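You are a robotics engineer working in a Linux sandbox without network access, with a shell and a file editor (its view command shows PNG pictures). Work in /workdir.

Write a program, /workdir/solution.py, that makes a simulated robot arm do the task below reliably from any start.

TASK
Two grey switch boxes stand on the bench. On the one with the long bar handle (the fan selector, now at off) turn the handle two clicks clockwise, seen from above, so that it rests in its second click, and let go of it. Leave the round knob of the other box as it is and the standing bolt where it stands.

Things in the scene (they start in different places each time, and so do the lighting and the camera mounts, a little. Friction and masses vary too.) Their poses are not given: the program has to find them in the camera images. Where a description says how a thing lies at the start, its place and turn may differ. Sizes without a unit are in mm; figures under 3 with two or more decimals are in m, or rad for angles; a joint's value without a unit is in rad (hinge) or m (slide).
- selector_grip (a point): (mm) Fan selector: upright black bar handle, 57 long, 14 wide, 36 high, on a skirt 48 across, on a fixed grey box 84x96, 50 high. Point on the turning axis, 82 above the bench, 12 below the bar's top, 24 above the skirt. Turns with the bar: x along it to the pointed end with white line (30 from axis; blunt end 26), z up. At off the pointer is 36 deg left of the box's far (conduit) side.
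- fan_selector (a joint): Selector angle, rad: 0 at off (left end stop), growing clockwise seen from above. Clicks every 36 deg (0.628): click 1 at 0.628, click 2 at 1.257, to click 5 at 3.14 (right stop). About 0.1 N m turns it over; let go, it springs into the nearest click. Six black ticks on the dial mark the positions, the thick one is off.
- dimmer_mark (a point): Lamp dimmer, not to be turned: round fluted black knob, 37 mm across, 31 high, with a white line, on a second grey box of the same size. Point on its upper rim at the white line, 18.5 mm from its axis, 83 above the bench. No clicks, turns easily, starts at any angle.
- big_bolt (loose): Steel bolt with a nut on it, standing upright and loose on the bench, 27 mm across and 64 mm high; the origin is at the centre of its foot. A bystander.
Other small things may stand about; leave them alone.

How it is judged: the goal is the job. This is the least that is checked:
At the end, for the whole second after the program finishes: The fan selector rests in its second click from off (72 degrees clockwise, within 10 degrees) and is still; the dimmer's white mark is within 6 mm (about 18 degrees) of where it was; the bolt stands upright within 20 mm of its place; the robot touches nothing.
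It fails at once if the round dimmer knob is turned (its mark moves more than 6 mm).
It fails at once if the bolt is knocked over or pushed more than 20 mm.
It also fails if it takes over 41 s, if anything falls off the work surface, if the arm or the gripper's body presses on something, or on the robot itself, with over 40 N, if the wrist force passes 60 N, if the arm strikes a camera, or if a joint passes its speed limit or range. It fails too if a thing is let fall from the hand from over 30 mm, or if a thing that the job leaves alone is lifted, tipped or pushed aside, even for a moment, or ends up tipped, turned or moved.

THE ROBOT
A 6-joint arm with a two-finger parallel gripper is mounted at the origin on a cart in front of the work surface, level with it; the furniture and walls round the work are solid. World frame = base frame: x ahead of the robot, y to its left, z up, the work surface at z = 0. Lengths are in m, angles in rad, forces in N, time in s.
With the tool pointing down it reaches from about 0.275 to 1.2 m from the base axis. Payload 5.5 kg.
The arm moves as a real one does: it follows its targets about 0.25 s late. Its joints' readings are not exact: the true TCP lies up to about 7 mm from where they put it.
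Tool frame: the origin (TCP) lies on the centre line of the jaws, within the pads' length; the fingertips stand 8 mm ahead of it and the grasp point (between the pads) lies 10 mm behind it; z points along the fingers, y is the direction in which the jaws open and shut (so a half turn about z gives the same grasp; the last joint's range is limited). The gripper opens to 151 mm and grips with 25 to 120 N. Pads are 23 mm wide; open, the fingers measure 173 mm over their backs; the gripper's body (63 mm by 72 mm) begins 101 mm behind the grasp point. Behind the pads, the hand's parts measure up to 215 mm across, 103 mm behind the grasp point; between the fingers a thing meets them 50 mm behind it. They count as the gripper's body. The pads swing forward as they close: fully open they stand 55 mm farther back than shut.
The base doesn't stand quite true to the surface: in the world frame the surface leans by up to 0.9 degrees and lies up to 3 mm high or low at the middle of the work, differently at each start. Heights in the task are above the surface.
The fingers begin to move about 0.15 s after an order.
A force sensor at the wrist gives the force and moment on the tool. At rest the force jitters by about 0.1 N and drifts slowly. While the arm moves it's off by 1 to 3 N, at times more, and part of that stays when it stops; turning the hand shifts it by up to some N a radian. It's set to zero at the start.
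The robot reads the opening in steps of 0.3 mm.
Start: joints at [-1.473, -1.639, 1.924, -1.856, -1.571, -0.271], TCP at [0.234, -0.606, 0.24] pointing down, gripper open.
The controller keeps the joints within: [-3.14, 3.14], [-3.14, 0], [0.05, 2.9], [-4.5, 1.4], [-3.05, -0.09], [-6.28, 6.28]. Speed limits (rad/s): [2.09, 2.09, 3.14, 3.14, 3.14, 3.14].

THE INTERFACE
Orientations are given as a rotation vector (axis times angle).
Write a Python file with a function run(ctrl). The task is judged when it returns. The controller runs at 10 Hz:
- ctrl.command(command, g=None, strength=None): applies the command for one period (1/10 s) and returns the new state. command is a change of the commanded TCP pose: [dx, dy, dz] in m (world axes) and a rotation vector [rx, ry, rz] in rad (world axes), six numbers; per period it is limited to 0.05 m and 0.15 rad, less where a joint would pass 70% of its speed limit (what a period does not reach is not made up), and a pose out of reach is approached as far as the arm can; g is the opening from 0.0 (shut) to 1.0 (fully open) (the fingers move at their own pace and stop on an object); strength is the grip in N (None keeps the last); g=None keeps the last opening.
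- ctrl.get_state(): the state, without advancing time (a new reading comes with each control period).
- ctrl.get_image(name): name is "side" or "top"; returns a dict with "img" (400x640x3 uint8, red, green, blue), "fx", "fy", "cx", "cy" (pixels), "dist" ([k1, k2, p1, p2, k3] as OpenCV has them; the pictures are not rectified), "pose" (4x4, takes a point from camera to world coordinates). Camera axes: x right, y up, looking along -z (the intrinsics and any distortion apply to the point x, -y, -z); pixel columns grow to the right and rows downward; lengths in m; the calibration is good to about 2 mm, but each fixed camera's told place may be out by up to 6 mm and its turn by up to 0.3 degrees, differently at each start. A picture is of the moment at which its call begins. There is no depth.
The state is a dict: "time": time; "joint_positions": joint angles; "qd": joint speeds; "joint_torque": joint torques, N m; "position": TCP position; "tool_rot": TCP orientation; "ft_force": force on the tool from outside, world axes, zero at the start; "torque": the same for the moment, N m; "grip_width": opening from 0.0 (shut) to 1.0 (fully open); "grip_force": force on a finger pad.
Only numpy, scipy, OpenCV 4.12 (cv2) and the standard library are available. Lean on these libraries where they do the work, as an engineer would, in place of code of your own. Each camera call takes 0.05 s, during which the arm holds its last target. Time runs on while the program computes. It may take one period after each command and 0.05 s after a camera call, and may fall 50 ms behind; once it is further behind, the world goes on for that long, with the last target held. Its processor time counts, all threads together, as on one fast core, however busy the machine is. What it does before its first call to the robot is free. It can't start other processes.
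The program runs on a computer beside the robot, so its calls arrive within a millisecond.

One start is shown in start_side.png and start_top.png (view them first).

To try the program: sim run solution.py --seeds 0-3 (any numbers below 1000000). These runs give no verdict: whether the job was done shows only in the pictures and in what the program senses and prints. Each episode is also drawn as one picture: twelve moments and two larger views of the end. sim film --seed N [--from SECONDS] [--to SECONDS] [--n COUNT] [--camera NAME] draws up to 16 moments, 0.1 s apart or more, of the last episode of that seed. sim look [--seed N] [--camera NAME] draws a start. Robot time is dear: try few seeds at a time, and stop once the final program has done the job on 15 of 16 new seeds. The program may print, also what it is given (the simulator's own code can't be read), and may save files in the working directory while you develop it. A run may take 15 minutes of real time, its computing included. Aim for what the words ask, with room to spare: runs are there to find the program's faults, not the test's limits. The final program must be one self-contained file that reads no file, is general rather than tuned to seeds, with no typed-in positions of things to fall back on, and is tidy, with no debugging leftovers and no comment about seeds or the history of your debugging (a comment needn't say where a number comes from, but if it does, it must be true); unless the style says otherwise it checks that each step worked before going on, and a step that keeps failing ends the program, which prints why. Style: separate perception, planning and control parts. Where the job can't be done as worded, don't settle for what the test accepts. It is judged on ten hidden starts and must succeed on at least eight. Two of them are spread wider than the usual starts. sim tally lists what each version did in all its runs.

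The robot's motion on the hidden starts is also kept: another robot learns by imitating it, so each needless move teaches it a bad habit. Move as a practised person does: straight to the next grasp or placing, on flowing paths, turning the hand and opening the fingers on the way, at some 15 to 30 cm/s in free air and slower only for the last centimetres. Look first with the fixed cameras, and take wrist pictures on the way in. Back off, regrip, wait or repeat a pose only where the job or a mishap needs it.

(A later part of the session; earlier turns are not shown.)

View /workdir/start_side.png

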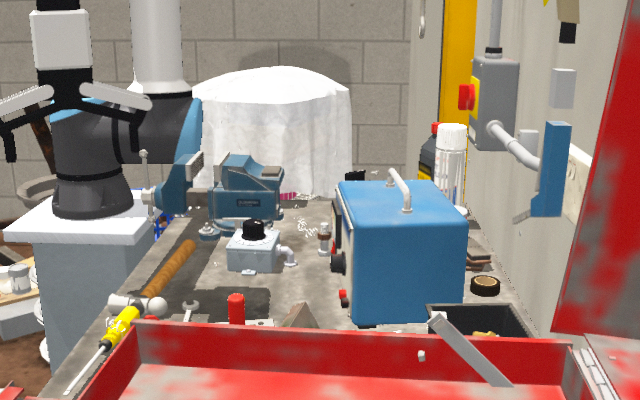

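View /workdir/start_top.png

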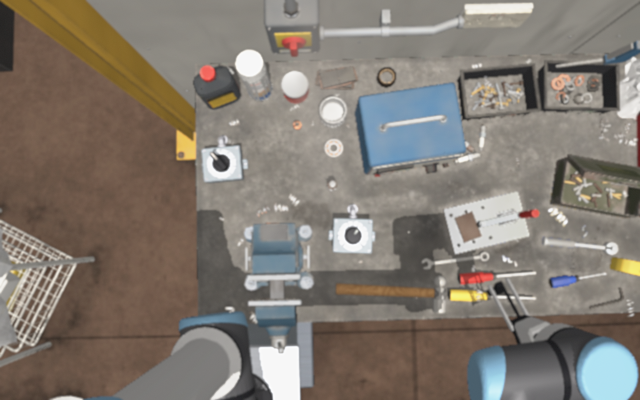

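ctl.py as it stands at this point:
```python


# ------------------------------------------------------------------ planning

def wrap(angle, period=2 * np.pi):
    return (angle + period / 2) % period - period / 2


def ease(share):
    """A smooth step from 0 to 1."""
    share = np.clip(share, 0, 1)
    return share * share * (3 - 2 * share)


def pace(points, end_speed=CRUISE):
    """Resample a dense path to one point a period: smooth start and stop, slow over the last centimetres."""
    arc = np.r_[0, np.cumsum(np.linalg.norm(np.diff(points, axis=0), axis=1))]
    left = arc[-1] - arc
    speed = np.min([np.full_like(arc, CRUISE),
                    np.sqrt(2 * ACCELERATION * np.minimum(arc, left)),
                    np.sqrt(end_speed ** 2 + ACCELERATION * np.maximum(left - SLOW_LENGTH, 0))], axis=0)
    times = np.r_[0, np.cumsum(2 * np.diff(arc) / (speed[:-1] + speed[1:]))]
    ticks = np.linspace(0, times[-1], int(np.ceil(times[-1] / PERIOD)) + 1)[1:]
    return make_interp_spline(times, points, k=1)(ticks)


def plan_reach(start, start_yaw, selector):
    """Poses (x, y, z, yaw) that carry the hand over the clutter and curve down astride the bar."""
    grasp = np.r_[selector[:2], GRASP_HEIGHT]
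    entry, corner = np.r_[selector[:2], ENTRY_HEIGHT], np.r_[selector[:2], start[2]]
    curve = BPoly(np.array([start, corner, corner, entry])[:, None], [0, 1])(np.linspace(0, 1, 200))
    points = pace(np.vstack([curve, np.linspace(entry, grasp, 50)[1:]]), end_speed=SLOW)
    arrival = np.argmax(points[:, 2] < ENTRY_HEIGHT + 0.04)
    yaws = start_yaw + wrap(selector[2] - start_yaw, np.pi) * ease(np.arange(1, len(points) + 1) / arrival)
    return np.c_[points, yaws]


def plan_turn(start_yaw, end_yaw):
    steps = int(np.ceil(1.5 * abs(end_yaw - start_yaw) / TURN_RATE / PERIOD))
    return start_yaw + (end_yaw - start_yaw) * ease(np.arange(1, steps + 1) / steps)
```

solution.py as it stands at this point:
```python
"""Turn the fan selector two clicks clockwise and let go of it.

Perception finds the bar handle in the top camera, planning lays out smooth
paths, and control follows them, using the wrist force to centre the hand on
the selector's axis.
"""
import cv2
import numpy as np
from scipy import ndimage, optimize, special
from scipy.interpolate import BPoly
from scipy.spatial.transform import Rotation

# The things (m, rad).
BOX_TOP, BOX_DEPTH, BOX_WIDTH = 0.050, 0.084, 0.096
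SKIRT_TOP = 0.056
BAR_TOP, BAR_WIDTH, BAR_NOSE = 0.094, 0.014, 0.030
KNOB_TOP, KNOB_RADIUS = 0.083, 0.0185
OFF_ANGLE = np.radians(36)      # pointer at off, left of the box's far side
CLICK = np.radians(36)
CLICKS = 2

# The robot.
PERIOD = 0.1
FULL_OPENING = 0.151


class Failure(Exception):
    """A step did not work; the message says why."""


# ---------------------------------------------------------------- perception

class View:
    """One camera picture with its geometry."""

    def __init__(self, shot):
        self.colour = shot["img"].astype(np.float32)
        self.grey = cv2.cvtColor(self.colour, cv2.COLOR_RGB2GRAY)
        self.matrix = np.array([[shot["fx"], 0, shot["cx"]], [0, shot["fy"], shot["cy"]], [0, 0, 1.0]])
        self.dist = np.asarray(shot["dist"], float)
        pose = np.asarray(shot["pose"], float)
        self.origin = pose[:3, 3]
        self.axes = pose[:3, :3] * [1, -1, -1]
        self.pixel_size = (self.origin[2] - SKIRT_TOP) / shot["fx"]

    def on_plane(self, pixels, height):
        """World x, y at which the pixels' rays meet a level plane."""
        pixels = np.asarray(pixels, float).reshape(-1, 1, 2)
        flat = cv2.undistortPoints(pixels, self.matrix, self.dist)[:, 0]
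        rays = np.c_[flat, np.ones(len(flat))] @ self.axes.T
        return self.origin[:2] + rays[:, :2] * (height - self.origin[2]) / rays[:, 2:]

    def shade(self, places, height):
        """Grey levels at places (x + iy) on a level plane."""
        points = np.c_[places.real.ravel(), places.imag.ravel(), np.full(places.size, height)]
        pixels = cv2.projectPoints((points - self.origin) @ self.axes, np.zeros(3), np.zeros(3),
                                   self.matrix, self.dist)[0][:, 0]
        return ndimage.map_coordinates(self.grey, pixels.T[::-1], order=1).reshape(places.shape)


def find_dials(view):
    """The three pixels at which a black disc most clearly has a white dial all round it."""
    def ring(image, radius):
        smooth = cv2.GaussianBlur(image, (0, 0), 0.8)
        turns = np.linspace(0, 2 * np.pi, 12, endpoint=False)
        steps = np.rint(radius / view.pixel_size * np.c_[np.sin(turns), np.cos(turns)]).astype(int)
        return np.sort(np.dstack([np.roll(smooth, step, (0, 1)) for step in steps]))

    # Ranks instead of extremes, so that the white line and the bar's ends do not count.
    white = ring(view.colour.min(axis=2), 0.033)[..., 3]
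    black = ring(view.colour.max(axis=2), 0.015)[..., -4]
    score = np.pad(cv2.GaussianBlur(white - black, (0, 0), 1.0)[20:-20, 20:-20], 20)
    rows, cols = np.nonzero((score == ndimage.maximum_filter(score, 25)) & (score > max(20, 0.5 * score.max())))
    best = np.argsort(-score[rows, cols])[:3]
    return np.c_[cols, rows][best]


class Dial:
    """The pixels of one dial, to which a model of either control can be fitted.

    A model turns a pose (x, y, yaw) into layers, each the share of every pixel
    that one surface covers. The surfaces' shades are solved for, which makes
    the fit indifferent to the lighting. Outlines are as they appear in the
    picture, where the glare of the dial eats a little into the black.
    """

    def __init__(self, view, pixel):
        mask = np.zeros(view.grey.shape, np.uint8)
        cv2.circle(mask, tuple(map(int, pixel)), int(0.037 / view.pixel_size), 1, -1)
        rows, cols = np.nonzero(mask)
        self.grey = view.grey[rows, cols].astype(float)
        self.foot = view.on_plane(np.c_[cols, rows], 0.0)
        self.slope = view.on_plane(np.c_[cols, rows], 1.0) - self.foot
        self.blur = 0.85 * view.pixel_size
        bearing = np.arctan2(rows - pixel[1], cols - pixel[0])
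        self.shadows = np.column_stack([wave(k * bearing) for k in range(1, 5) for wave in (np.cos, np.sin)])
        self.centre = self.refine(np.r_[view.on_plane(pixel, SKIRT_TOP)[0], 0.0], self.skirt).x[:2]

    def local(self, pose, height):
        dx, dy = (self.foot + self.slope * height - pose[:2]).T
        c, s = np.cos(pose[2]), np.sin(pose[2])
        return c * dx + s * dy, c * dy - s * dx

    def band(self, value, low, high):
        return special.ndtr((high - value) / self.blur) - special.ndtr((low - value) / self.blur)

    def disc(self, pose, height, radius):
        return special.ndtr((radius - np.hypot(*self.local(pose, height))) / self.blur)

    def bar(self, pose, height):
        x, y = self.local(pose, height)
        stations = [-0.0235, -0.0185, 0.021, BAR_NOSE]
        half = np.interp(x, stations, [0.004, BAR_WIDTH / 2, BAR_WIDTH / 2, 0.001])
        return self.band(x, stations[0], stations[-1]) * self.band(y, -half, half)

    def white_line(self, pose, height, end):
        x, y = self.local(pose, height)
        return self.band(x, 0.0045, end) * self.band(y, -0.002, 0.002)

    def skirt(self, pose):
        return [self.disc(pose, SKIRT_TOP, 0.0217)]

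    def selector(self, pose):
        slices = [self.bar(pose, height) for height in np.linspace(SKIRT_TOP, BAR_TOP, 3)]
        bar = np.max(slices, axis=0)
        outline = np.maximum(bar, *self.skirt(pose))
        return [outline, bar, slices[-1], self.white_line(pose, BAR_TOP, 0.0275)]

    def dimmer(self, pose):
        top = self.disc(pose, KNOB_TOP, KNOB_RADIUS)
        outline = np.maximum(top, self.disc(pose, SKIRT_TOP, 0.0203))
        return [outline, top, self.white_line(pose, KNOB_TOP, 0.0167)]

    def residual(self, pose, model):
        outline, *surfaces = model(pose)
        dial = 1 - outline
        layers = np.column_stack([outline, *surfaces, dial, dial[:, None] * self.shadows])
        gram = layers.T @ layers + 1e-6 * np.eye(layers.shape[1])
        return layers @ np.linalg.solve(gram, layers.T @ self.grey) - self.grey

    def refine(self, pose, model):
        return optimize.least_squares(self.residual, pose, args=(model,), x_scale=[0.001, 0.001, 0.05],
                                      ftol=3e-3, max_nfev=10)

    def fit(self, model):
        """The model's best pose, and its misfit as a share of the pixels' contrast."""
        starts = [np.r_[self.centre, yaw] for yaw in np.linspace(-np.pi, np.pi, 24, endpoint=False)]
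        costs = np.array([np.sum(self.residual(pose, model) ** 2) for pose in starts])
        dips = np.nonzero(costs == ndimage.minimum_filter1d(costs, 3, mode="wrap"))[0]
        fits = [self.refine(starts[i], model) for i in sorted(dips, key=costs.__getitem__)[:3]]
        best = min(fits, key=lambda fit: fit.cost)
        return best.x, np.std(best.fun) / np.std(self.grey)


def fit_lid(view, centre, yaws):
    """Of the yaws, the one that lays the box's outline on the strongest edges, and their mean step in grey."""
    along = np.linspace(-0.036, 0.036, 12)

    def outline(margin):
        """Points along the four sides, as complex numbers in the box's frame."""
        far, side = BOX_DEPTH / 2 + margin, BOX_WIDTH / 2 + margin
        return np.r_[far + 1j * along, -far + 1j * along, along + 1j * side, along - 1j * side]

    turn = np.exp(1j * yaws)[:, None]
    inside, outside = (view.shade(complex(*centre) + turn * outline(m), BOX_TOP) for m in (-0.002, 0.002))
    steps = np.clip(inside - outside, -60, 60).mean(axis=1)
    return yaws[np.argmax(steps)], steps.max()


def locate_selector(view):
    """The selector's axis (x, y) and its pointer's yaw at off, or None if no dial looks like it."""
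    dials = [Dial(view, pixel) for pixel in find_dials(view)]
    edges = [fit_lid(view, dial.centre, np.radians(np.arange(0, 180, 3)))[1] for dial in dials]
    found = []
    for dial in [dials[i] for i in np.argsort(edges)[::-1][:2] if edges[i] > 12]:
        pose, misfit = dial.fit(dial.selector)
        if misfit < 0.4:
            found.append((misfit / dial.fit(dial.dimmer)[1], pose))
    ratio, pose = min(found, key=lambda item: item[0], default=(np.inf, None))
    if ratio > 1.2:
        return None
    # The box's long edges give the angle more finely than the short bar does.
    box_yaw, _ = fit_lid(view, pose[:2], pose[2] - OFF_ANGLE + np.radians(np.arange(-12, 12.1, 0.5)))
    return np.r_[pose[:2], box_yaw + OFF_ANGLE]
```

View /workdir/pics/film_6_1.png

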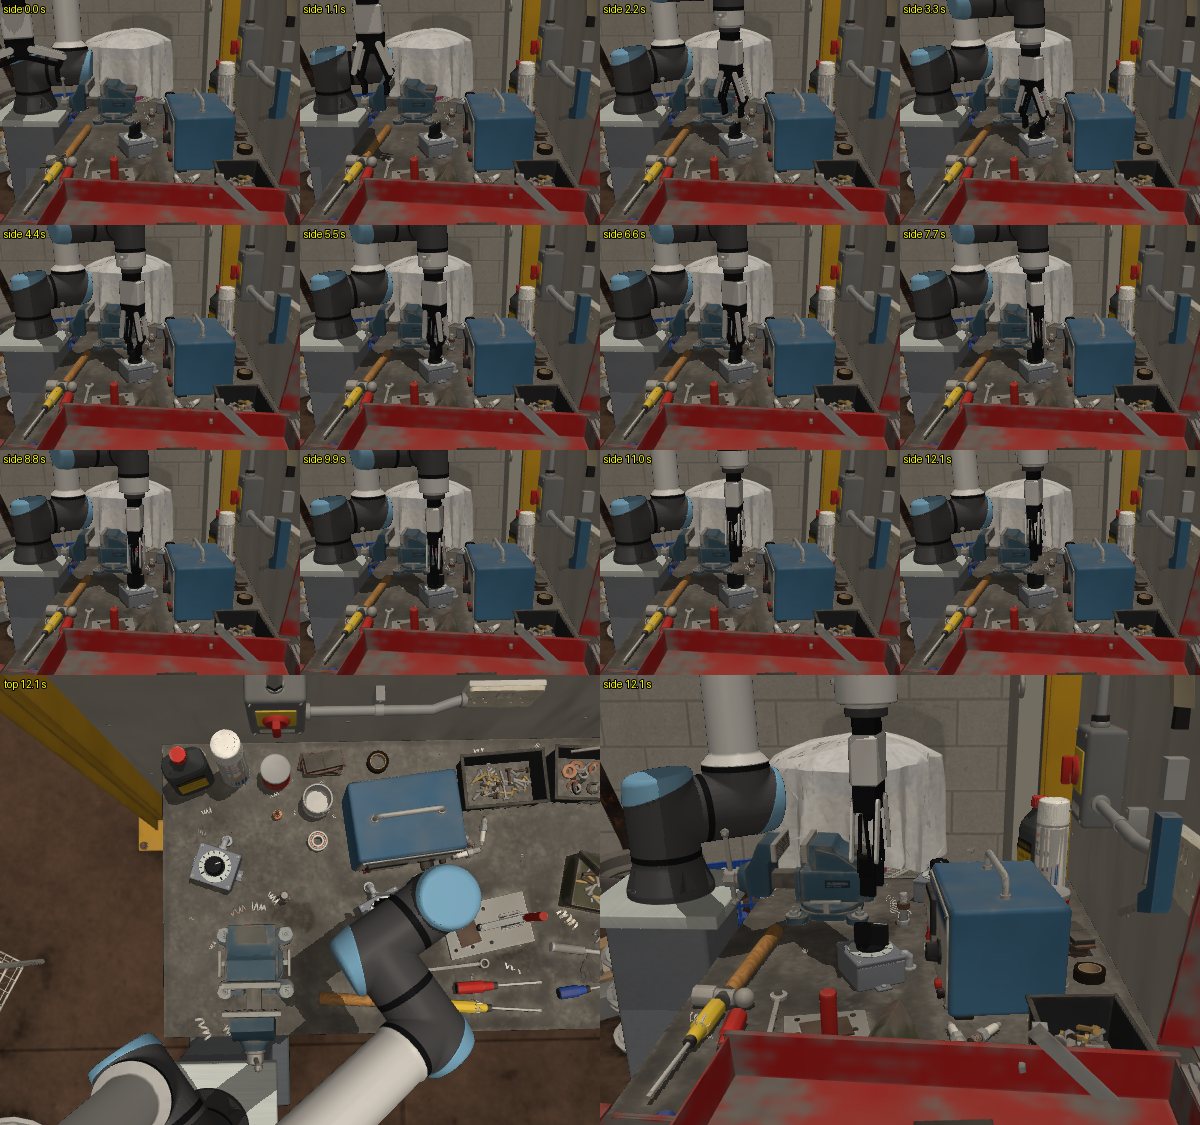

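```bash
cd /workdir; python3 - <<'E'
s=open('percpart.py').read()
s=s.replace("import BPoly","import BPoly, make_interp_spline")
s=s.replace("FULL_OPENING = 0.151\n","""FULL_OPENING = 0.151
FLEX = 5e-5                     # m/N by which the hand bends without the joints showing it
MAX_YAW_STEP = 0.14             # rad a period, within the controller's limit

# The motion (m, rad, s, N).
CRUISE, SLOW, SLOW_LENGTH, ACCELERATION = 0.28, 0.06, 0.02, 0.6
ENTRY_HEIGHT = 0.125            # from here down the hand moves vertically
GRASP_HEIGHT = 0.082            # fingertips about midway between the skirt and the bar's top
LIFT = 0.06
APPROACH_OPENINGS = 0.064, 0.09  # first and second attempt; both allow for camera and arm errors
RELEASE_OPENING = 0.04
CLOSING_SPEED = 0.032
TURN_RATE, TURN_ACCELERATION = 0.6, 1.5
GRIP = 25.0
BUMP_FORCE, JAM_FORCE, JAM_TORQUE = 10.0, 45.0, 2.0
""")
s+='''

# ------------------------------------------------------------------ planning

def wrap(angle, period=2 * np.pi):
    return (angle + period / 2) % period - period / 2


def across(yaw):
    """The level unit vector at right angles to a bar with this yaw."""
    return np.array([-np.sin(yaw), np.cos(yaw), 0.0])


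def pace(points, top_speed, acceleration, end_speed=np.inf):
    """Resample a dense path to one point a period, with a smooth start and stop.

    The last SLOW_LENGTH of the path is taken at end_speed at most.
    """
    arc = np.r_[0, np.cumsum(np.linalg.norm(np.diff(points, axis=0), axis=1))]
    left = arc[-1] - arc
    speed = np.min([np.full_like(arc, top_speed),
                    np.sqrt(2 * acceleration * np.minimum(arc, left)),
                    np.sqrt(end_speed ** 2 + acceleration * np.maximum(left - SLOW_LENGTH, 0))], axis=0)
    times = np.r_[0, np.cumsum(2 * np.diff(arc) / (speed[:-1] + speed[1:]))]
    ticks = np.linspace(0, times[-1], int(np.ceil(times[-1] / PERIOD)) + 1)[1:]
    return make_interp_spline(times, points, k=1)(ticks)


def plan_reach(start, start_yaw, selector):
    """Poses (x, y, z, yaw) that carry the hand over the clutter and curve down astride the bar."""
    corner, entry, grasp = (np.r_[selector[:2], z] for z in (start[2], ENTRY_HEIGHT, GRASP_HEIGHT))
    curve = BPoly(np.array([start, corner, corner, entry])[:, None], [0, 1])(np.linspace(0, 1, 200))
    points = pace(np.vstack([curve, np.linspace(entry, grasp, 50)[1:]]), CRUISE, ACCELERATION, SLOW)
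    share = np.minimum(np.arange(1, len(points) + 1) / np.sum(points[:, 2] > ENTRY_HEIGHT + 0.02), 1)
    swing = wrap(selector[2] - start_yaw, np.pi)  # the nearer of the two equal grasps
    return np.c_[points, start_yaw + swing * share ** 2 * (3 - 2 * share)]


def plan_turn(start_yaw):
    """The hand's yaws for the clockwise clicks."""
    yaws = np.linspace(start_yaw, start_yaw - CLICKS * CLICK, 200)
    return pace(yaws[:, None], TURN_RATE, TURN_ACCELERATION)[:, 0]


def plan_lift(start, yaw):
    points = pace(np.linspace(start, start + [0, 0, LIFT], 50), CRUISE, ACCELERATION)
    return np.c_[points, np.full(len(points), yaw)]


class AxisEstimate:
    """Least-squares place of the turning axis: the point that all the bar's centre lines pass through."""

    def __init__(self, guess, guess_error=0.008, line_error=0.0005):
        self.weight = (guess_error / line_error) ** 2
        self.matrix, self.vector = np.eye(3), np.array(guess, float)

    def add(self, point, yaw):
        normal = across(yaw)
        self.matrix += self.weight * np.outer(normal, normal)
        self.vector += self.weight * normal * (normal @ point)

    def swing(self, point, angle):
        """Where a point on the bar goes when the bar turns by the angle."""
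        axis = np.linalg.solve(self.matrix, self.vector)
        return axis + Rotation.from_euler("z", angle).apply(point - axis)


# ------------------------------------------------------------------- control

class Arm:
    """The downward-pointing hand: absolute targets in, readings out."""

    def __init__(self, ctrl):
        self.ctrl = ctrl
        self.force_zero = np.zeros(3)
        self.yaw = 0.0
        self.read(ctrl.get_state())
        self.target, self.target_yaw = self.position.copy(), self.yaw

    def read(self, state):
        tool_x = Rotation.from_rotvec(state["tool_rot"]).apply([1, 0, 0])
        self.yaw += wrap(np.arctan2(tool_x[1], tool_x[0]) - self.yaw)
        self.position = np.array(state["position"], float)
        self.force = state["ft_force"] - self.force_zero
        self.twist = state["torque"][2]
        self.opening = state["grip_width"] * FULL_OPENING
        self.pad_force = state["grip_force"]

    def step(self, target, yaw, opening):
        turn = np.clip(yaw - self.target_yaw, -MAX_YAW_STEP, MAX_YAW_STEP)
        command = np.r_[target - self.target, 0, 0, turn]
        self.target, self.target_yaw = np.array(target, float), self.target_yaw + turn
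        self.read(self.ctrl.command(command, g=max(opening, 0) / FULL_OPENING, strength=GRIP))

    def step_towards(self, goal, yaw, opening):
        """A step of a small correction, taken at no more than the slow speed."""
        shift = goal - self.target
        shift *= SLOW * PERIOD / max(np.linalg.norm(shift), SLOW * PERIOD)
        self.step(self.target + shift, yaw, opening)

    def follow(self, poses, opening):
        for pose in poses:
            self.step(pose[:3], pose[3], opening)

    def hold_until(self, done, opening, why):
        for _ in range(20):
            if done():
                return
            self.step(self.target, self.target_yaw, opening)
        raise Failure(why)

    def track_force_zero(self):
        """Follow the force sensor's drift; for use while the hand touches nothing."""
        self.force_zero += 0.3 * self.force

    def relaxed_position(self):
        """Where the TCP would have to be for the thing it touches to push on it no more."""
        return self.position + FLEX * self.force

    def holds_bar(self):
        return self.pad_force > 0.6 * GRIP and abs(self.opening - BAR_WIDTH) < 0.003


def look(ctrl):
    for _ in range(3):
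        selector = locate_selector(View(ctrl.get_image("top")))
        if selector is not None:
            return selector
    raise Failure("the top camera shows no box with a bar handle")


def reach(arm, path, opening):
    """Follow the path, stopping at a bump. Returns how many of its poses were passed."""
    for count, pose in enumerate(path):
        arm.step(pose[:3], pose[3], opening)
        if np.linalg.norm(arm.force) > BUMP_FORCE:
            arm.step(arm.position + [0, 0, 0.01], arm.target_yaw, opening)
            return count
        arm.track_force_zero()
    return len(path)


def grasp(arm, opening):
    """Close on the bar; the finger that meets it first tells how far off centre the hand is."""
    goal, touched = arm.target, False
    for order in np.arange(opening, -0.02, -CLOSING_SPEED * PERIOD)[1:]:
        arm.step_towards(goal, arm.target_yaw, order)
        if arm.pad_force < 0.5:
            if not touched:
                arm.track_force_zero()
            continue
        touched = True
        goal = arm.relaxed_position()
        if arm.holds_bar():
            return True
        normal = across(arm.yaw)
        push = arm.force @ normal
        if abs(push) > arm.pad_force:  # only one pad touches
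            goal += np.sign(push) * normal * max(arm.opening - BAR_WIDTH, 0) / 2
    return False


def take_hold(ctrl, arm):
    """Find the bar and grip it; after a bump or a miss, go back out of the camera's way and look again."""
    for opening in APPROACH_OPENINGS:
        path = plan_reach(arm.target, arm.target_yaw, look(ctrl))
        passed = reach(arm, path, opening)
        if passed < len(path):
            why = "the hand bumped into something on its way to the bar"
        elif grasp(arm, opening):
            return
        else:
            why = f"the fingers closed to {arm.opening * 1000:.0f} mm, which is not the bar"
        print(why)
        arm.hold_until(lambda: arm.opening > opening - 0.005, opening, "the fingers do not open")
        way_back = path[:passed][::-1]
        arm.follow(way_back[way_back[:, 2] > arm.target[2] - 0.001], opening)
        arm.hold_until(lambda: np.linalg.norm(arm.position - arm.target) < 0.005, opening, "the arm is stuck")
    raise Failure("could not take hold of the bar")


def turn(arm):
    """Turn the gripped bar, letting the hand swing about the axis that the wrist force reveals."""
    start_yaw = arm.yaw
    yaws = plan_turn(arm.target_yaw)
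    axis = AxisEstimate(arm.relaxed_position())
    for yaw in np.r_[yaws, np.full(15, yaws[-1])]:
        point = arm.relaxed_position()
        axis.add(point, arm.yaw)
        arm.step_towards(axis.swing(point, yaw - arm.yaw), yaw, 0.0)
        if np.linalg.norm(arm.force) > JAM_FORCE or abs(arm.twist) > JAM_TORQUE:
            raise Failure("the selector jams")
        if not arm.holds_bar():
            raise Failure("the bar slipped in the fingers")
        if abs(arm.yaw - yaws[-1]) < np.radians(1):
            return start_yaw - arm.yaw
    raise Failure("the hand did not finish the turn")


def let_go(arm):
    arm.hold_until(lambda: arm.opening > BAR_WIDTH + 0.004 and arm.pad_force < 0.5, RELEASE_OPENING,
                   "the fingers do not let go")
    arm.follow(plan_lift(arm.target, arm.target_yaw), RELEASE_OPENING)
    arm.hold_until(lambda: arm.position[2] > arm.target[2] - 0.01, RELEASE_OPENING, "the hand does not come clear")


def run(ctrl):
    arm = Arm(ctrl)
    try:
        take_hold(ctrl, arm)
        try:
            angle = turn(arm)
        finally:
            let_go(arm)
        print(f"Turned the selector {np.degrees(angle):.0f} degrees clockwise and let go.")
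    except Failure as failure:
        print(f"Stopped: {failure}.")
'''
open('solution.py','w').write(s)
E
cat > wrap.txt <<'E'

_run=run
VERB=True
def run(ctrl):
    import pickle
    np.set_printoptions(suppress=True,linewidth=200)
    log=[]; seen={}
    global look
    _look=look
    def look(c):
        seen['v']=c.get_image('top'); seen['s']=_look(c); return seen['s']
    _step=Arm.step
    def step(self,t,y,o):
        _step(self,t,y,o); seen['arm']=self
        log.append((ctrl.get_state()['time'],self.target.copy(),self.position.copy(),self.yaw,self.force.copy(),self.twist,self.opening,self.pad_force))
    Arm.step=step
    _run(ctrl); Arm.step=_step
    sel=seen['s']; o=np.r_[sel[:2],0]; arm=seen['arm']
    if VERB:
        for t,tg,p,y,f,tw,w,pf in log:
            if pf>0 or w<.03: print('%.1f'%t,((tg-o)*1e3).round(1),((p-o)*1e3).round(1),'%.1f'%np.degrees(y),(f@Rotation.from_euler('z',y).as_matrix()).round(1),'%.2f w%.1f %.1f'%(tw,w*1e3,pf))
    c=[l for l in log if l[7]>15 and l[6]<.017]
    A=AxisEstimate(c[0][2])
    for l in c: A.add(l[2]+FLEX*l[4],l[3])
    print('sel',sel.round(3),'axis err',((np.linalg.solve(A.matrix,A.vector)-o)*1e3).round(1),'end t %.1f'%log[-1][0])
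    p=arm.target.copy()
    arm.follow([np.r_[q,arm.target_yaw] for q in pace(np.vstack([np.linspace(p,[p[0],p[1],.26],30),np.linspace([p[0],p[1],.26],[.25,-.58,.26],50)[1:]]),.45,1.5)],.04)
    for i in range(3): arm.step(arm.target,arm.target_yaw,.04)
    v0=View(seen['v']); sh=ctrl.get_image('top'); v=View(sh)
    for px in find_dials(v0):
        D=Dial(v0,px)
        if fit_lid(v0,D.centre,np.radians(np.arange(0,180,3)))[1]<12: continue
        E=Dial(v,px)
        if np.linalg.norm(D.centre-sel[:2])<.02: print('SELECTOR turned %.1f'%np.degrees(wrap(sel[2]-E.fit(E.selector)[0][2])))
        else: print('dimmer turned %.1f'%np.degrees(wrap(D.fit(D.dimmer)[0][2]-E.fit(E.dimmer)[0][2])))
    cv2.imwrite('data/end_%d.png'%int(sel[0]*1e5),np.hstack([seen['v']['img'],sh['img']])[...,::-1])
E
cat solution.py wrap.txt > exp.py; sim run exp.py --seeds 1-2
```

```text
seed 1: ran (11.14 s, 0.19 s of it while the program computed)
  peaks (forces smoothed over 0.04 s; joint_speed as a share of its limit): {'wrist_N': 17.27, 'joint_speed': 0.36}
  printed:
    Turned the selector 71 degrees clockwise and let go.
    3.8 [ 0.  0. 82.] [ 0.5 -0.4 82.4] -116.5 [-0.7  9.2 -5.8] -0.07 w32.1 4.5
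    3.9 [ 5.4 -2.7 82. ] [ 1.5 -0.8 82.7] -116.5 [-0.9 17.2 -9.2] -0.10 w29.1 8.8
    4.0 [ 9.  -4.5 82.2] [ 3.2 -1.7 82.9] -116.5 [-2.4 11.3 -3.3] -0.06 w26.0 5.8
    4.1 [ 9.2 -4.5 82.7] [ 5.2 -2.8 82.8] -116.5 [-1.6  2.4  0.9] -0.01 w22.6 0.8
    4.2 [ 9.3 -4.7 82.8] [ 6.8 -3.5 82.5] -116.5 [0.3 1.  0.1] -0.00 w19.3 0.1
    4.3 [ 9.3 -4.7 82.8] [ 8.1 -4.1 82.7] -116.5 [-0.1  2.7 -1.3] -0.03 w16.2 1.0
    4.4 [ 9.2 -4.7 82.6] [ 9.  -4.6 83. ] -116.5 [-1.2  0.4  2.2] -0.17 w13.4 15.1
    4.5 [ 9.1 -4.6 83.1] [ 9.1 -4.6 83. ] -116.5 [-1.6 -2.5  6.4] -0.15 w12.9 24.7
    4.6 [ 9.  -4.5 83.3] [ 9.1 -4.6 83. ] -116.7 [-0.7 -1.6  3.5] -0.02 w12.9 24.5
    4.7 [ 9.1 -4.6 83.2] [ 9.1 -4.6 83.1] -117.3 [ 0.9  1.5 -1.4] 0.15 w12.9 24.7
    4.8 [ 9.2 -4.7 83. ] [ 9.2 -4.6 83.1] -118.4 [ 0.6  3.3 -3.3] 0.28 w12.9 24.8
    4.9 [ 9.5 -4.9 83. ] [ 9.3 -4.7 83.1] -120.3 [ 0.7  4.5 -3.9] 0.44 w12.9 25.0
    5.0 [10.  -5.2 82.9] [ 9.5 -4.9 83.1] -122.9 [ 0.4  4.6 -3.1] 0.56 w12.9 25.5
    5.1 [10.4 -5.6 83. ] [ 9.8 -5.  83.1] -125.8 [-0.9  4.  -1.9] 0.62 w12.9 26.3
    5.2 [10.8 -5.9 83. ] [10.1 -5.3 83.1] -129.1 [-1.4  2.9 -1. ] 0.67 w12.9 26.8
    5.3 [11.1 -6.2 83. ] [10.5 -5.5 83.1] -132.4 [-0.5  1.6 -0.6] 0.66 w12.9 27.0
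    5.4 [11.4 -6.5 83.1] [10.8 -5.8 83.1] -135.7 [ 0.1  1.7 -1.3] 0.64 w12.9 26.7
    5.5 [11.7 -6.9 83.1] [11.1 -6.1 83.1] -139.2 [-0.6  1.7 -0.9] 0.61 w12.9 26.3
    5.6 [11.9 -7.3 83. ] [11.4 -6.5 83.1] -142.6 [-0.7  0.7 -1.2] 0.56 w12.9 26.0
    5.7 [12.1 -7.6 83. ] [11.6 -6.8 83.1] -146.0 [ 0.   1.  -1.7] 0.54 w12.9 26.0
    5.8 [12.3 -8.  83. ] [11.9 -7.2 83.1] -149.4 [ 0.1  0.9 -0.7] 0.57 w12.9 26.0
    5.9 [12.5 -8.4 83.1] [12.1 -7.5 83.1] -152.9 [-0.1 -0.9 -0.4] 0.59 w12.9 26.2
    6.0 [12.6 -8.7 83.1] [12.2 -8.  83.1] -156.3 [ 0.6 -0.1  0.5] 0.63 w12.9 26.6
    6.1 [12.6 -9.3 83.1] [12.4 -8.3 83.1] -159.7 [-0.  -0.6 -0.3] 0.67 w12.9 26.9
    6.2 [12.7 -9.6 83.1] [12.5 -8.7 83.1] -163.1 [ 0.2 -0.2 -0.1] 0.69 w12.9 27.1
    6.3 [ 12.8 -10.   83.1] [12.6 -9.1 83.1] -166.6 [-0.2  0.4 -1.2] 0.68 w12.9 27.2
    6.4 [ 12.8 -10.4  83. ] [12.7 -9.5 83.1] -170.0 [-0.6 -0.  -0.2] 0.67 w12.9 27.0
    6.5 [ 12.9 -10.8  83.1] [12.8 -9.9 83.1] -173.4 [-0.9  1.1 -1. ] 0.64 w12.9 26.5
    6.6 [ 12.9 -11.3  83.1] [ 12.8 -10.3  83.1] -176.9 [-0.2  0.5 -1.7] 0.57 w12.9 26.1
    6.7 [ 12.8 -11.5  83. ] [ 12.9 -10.7  83.1] -180.1 [0.9 1.6 0.4] 0.51 w12.9 25.7
    6.8 [ 12.7 -11.7  83.1] [ 12.9 -11.1  83.1] -183.0 [-0.1 -0.2 -1.1] 0.43 w12.9 25.5
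    6.9 [ 12.8 -11.7  83. ] [ 12.8 -11.4  83.1] -185.2 [ 0.1  0.2 -1.1] 0.33 w12.9 25.3
    7.0 [ 12.8 -11.8  83. ] [ 12.8 -11.6  83.1] -186.7 [-0.2  0.2 -0.4] 0.20 w12.9 25.3
    7.1 [ 12.8 -11.8  83.1] [ 12.8 -11.7  83.1] -187.6 [ 0.1 -0.3 -0. ] 0.14 w12.9 25.3
    7.2 [ 12.8 -11.8  83.1] [ 12.8 -11.7  83.1] -188.1 [ 0.3  0.2 -0.3] 0.07 w12.9 25.3
    7.3 [ 12.8 -11.8  83.1] [ 12.7 -11.7  83. ] -188.3 [ 0.4 -0.   0.2] -0.00 w19.3 0.0
    sel [ 0.485 -0.407  1.109] axis err [  6.  -10.7  83. ] end t 8.1
    SELECTOR turned 73.1
    dimmer turned 0.0
seed 2: ran (12.7 s, 0.15 s of it while the program computed)
  peaks (forces smoothed over 0.04 s; joint_speed as a share of its limit): {'wrist_N': 13.87, 'joint_speed': 0.38}
  printed:
    Turned the selector 71 degrees clockwise and let go.
    4.9 [ 0.  0. 82.] [-0. -0. 82.] -5.2 [ 0.1 -0.   0. ] 0.00 w29.1 0.0
    5.0 [ 0.  0. 82.] [ 0. -0. 82.] -5.2 [ 0.1 -0.  -0.2] 0.01 w25.7 0.0
    5.1 [ 0.  0. 82.] [-0.  0. 82.] -5.2 [ 0.1 -0.   0. ] 0.01 w22.6 0.0
    5.2 [ 0.  0. 82.] [-0. -0. 82.] -5.2 [-0.  -1.5  0.4] -0.00 w19.3 0.8
    5.3 [-0.3 -2.7 82. ] [ 0.  -1.  82.3] -5.3 [ -2.7 -11.1   0.3] -0.07 w16.2 5.4
    5.4 [-0.2 -2.6 82.3] [-0.  -2.2 82.5] -5.3 [-5.6 -8.8  6.2] -0.24 w13.4 15.9
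    5.5 [-0.4 -2.6 82.8] [-0.1 -2.4 82.5] -5.3 [-4.9 -3.7  6.4] -0.31 w12.9 24.5
    5.6 [-0.4 -2.6 82.9] [-0.2 -2.5 82.6] -5.5 [-2.4 -1.6  2.4] -0.23 w12.9 24.5
    5.7 [-0.3 -2.6 82.8] [-0.2 -2.6 82.7] -6.0 [ 0.7 -1.6 -1.5] 0.11 w12.9 24.7
    5.8 [-0.2 -2.7 82.6] [-0.2 -2.6 82.7] -7.2 [ 1.1 -1.4 -2. ] 0.27 w12.9 24.8
    5.9 [-0.2 -2.8 82.6] [-0.2 -2.7 82.7] -9.1 [ 1.  -2.2 -1.4] 0.42 w12.9 24.9
    6.0 [-0.3 -3.  82.6] [-0.2 -2.7 82.7] -11.6 [-0.1 -1.3 -0.8] 0.54 w12.9 25.4
    6.1 [-0.3 -3.1 82.7] [-0.2 -2.9 82.7] -14.6 [-1.1 -1.4 -0.2] 0.62 w12.9 26.0
    6.2 [-0.5 -3.3 82.7] [-0.3 -3.  82.7] -17.8 [-0.6 -0.6 -0.4] 0.66 w12.9 26.4
    6.3 [-0.5 -3.4 82.7] [-0.3 -3.1 82.7] -21.1 [ 0.5 -1.7 -1.3] 0.68 w12.9 26.4
    6.4 [-0.5 -3.6 82.6] [-0.4 -3.3 82.7] -24.5 [ 0.  -1.1 -1.9] 0.65 w12.9 26.3
    6.5 [-0.6 -3.7 82.6] [-0.4 -3.4 82.7] -27.9 [-0.1 -0.4 -0.5] 0.61 w12.9 25.9
    6.6 [-0.7 -3.8 82.7] [-0.5 -3.6 82.7] -31.3 [ 0.6 -0.9 -0.9] 0.57 w12.9 25.7
    6.7 [-0.8 -4.  82.6] [-0.6 -3.7 82.7] -34.8 [-0.1 -0.7 -1.7] 0.56 w12.9 25.5
    6.8 [-0.9 -4.1 82.6] [-0.6 -3.8 82.7] -38.2 [ 0.6 -0.2 -1. ] 0.58 w12.9 25.5
    6.9 [-0.9 -4.1 82.6] [-0.7 -3.9 82.7] -41.6 [ 0.5 -0.4  0.8] 0.60 w12.9 25.7
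    7.0 [-1.1 -4.3 82.7] [-0.8 -4.  82.7] -45.1 [ 0.5 -0.8  0.5] 0.64 w12.9 26.0
    7.1 [-1.2 -4.4 82.7] [-0.9 -4.1 82.7] -48.5 [-0.1 -0.8 -0.5] 0.68 w12.9 26.3
    7.2 [-1.3 -4.4 82.7] [-1.  -4.2 82.7] -51.9 [ 0.3 -0.6 -0.6] 0.70 w12.9 26.5
    7.3 [-1.5 -4.5 82.6] [-1.2 -4.3 82.7] -55.3 [ 0.7 -1.1 -0. ] 0.69 w12.9 26.5
    7.4 [-1.6 -4.6 82.7] [-1.3 -4.4 82.7] -58.8 [-0.1 -0.6 -1.2] 0.67 w12.9 26.4
    7.5 [-1.7 -4.6 82.6] [-1.4 -4.5 82.7] -62.2 [ 0.7 -0.3 -1.4] 0.63 w12.9 25.9
    7.6 [-1.8 -4.7 82.6] [-1.5 -4.5 82.7] -65.6 [ 1.1 -0.2 -0.2] 0.58 w12.9 25.5
    7.7 [-1.9 -4.7 82.7] [-1.6 -4.6 82.7] -68.9 [ 1.2 -0.5 -0.6] 0.52 w12.9 25.2
    7.8 [-1.9 -4.7 82.6] [-1.7 -4.6 82.7] -71.7 [-0.2 -1.2 -1.4] 0.43 w12.9 25.0
    7.9 [-2.  -4.7 82.6] [-1.8 -4.7 82.6] -74.0 [ 0.9 -0.9 -0.7] 0.33 w12.9 24.9
    8.0 [-2.  -4.7 82.6] [-1.9 -4.7 82.7] -75.5 [ 0.2 -0.5 -0.1] 0.22 w12.9 25.0
    8.1 [-2.  -4.7 82.7] [-1.9 -4.7 82.6] -76.4 [-0.2 -0.2  0.1] 0.11 w12.9 25.1
    8.2 [-2.  -4.7 82.7] [-1.9 -4.7 82.6] -76.8 [ 0.4 -0.3 -0.3] 0.06 w12.9 25.0
    8.3 [-2.  -4.7 82.7] [-2.1 -4.7 82.5] -77.0 [-0.3 -0.6 -0.3] 0.00 w19.3 0.0
    sel [ 0.623 -0.118 -0.092] axis err [-2.5 -2.4 82.5] end t 9.1
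    dimmer turned -0.0
    SELECTOR turned 71.6
seed 1 drawn, picture: /workdir/pics/film_8_1.png
seed 2 drawn, picture: /workdir/pics/film_8_2.png
2 run
```

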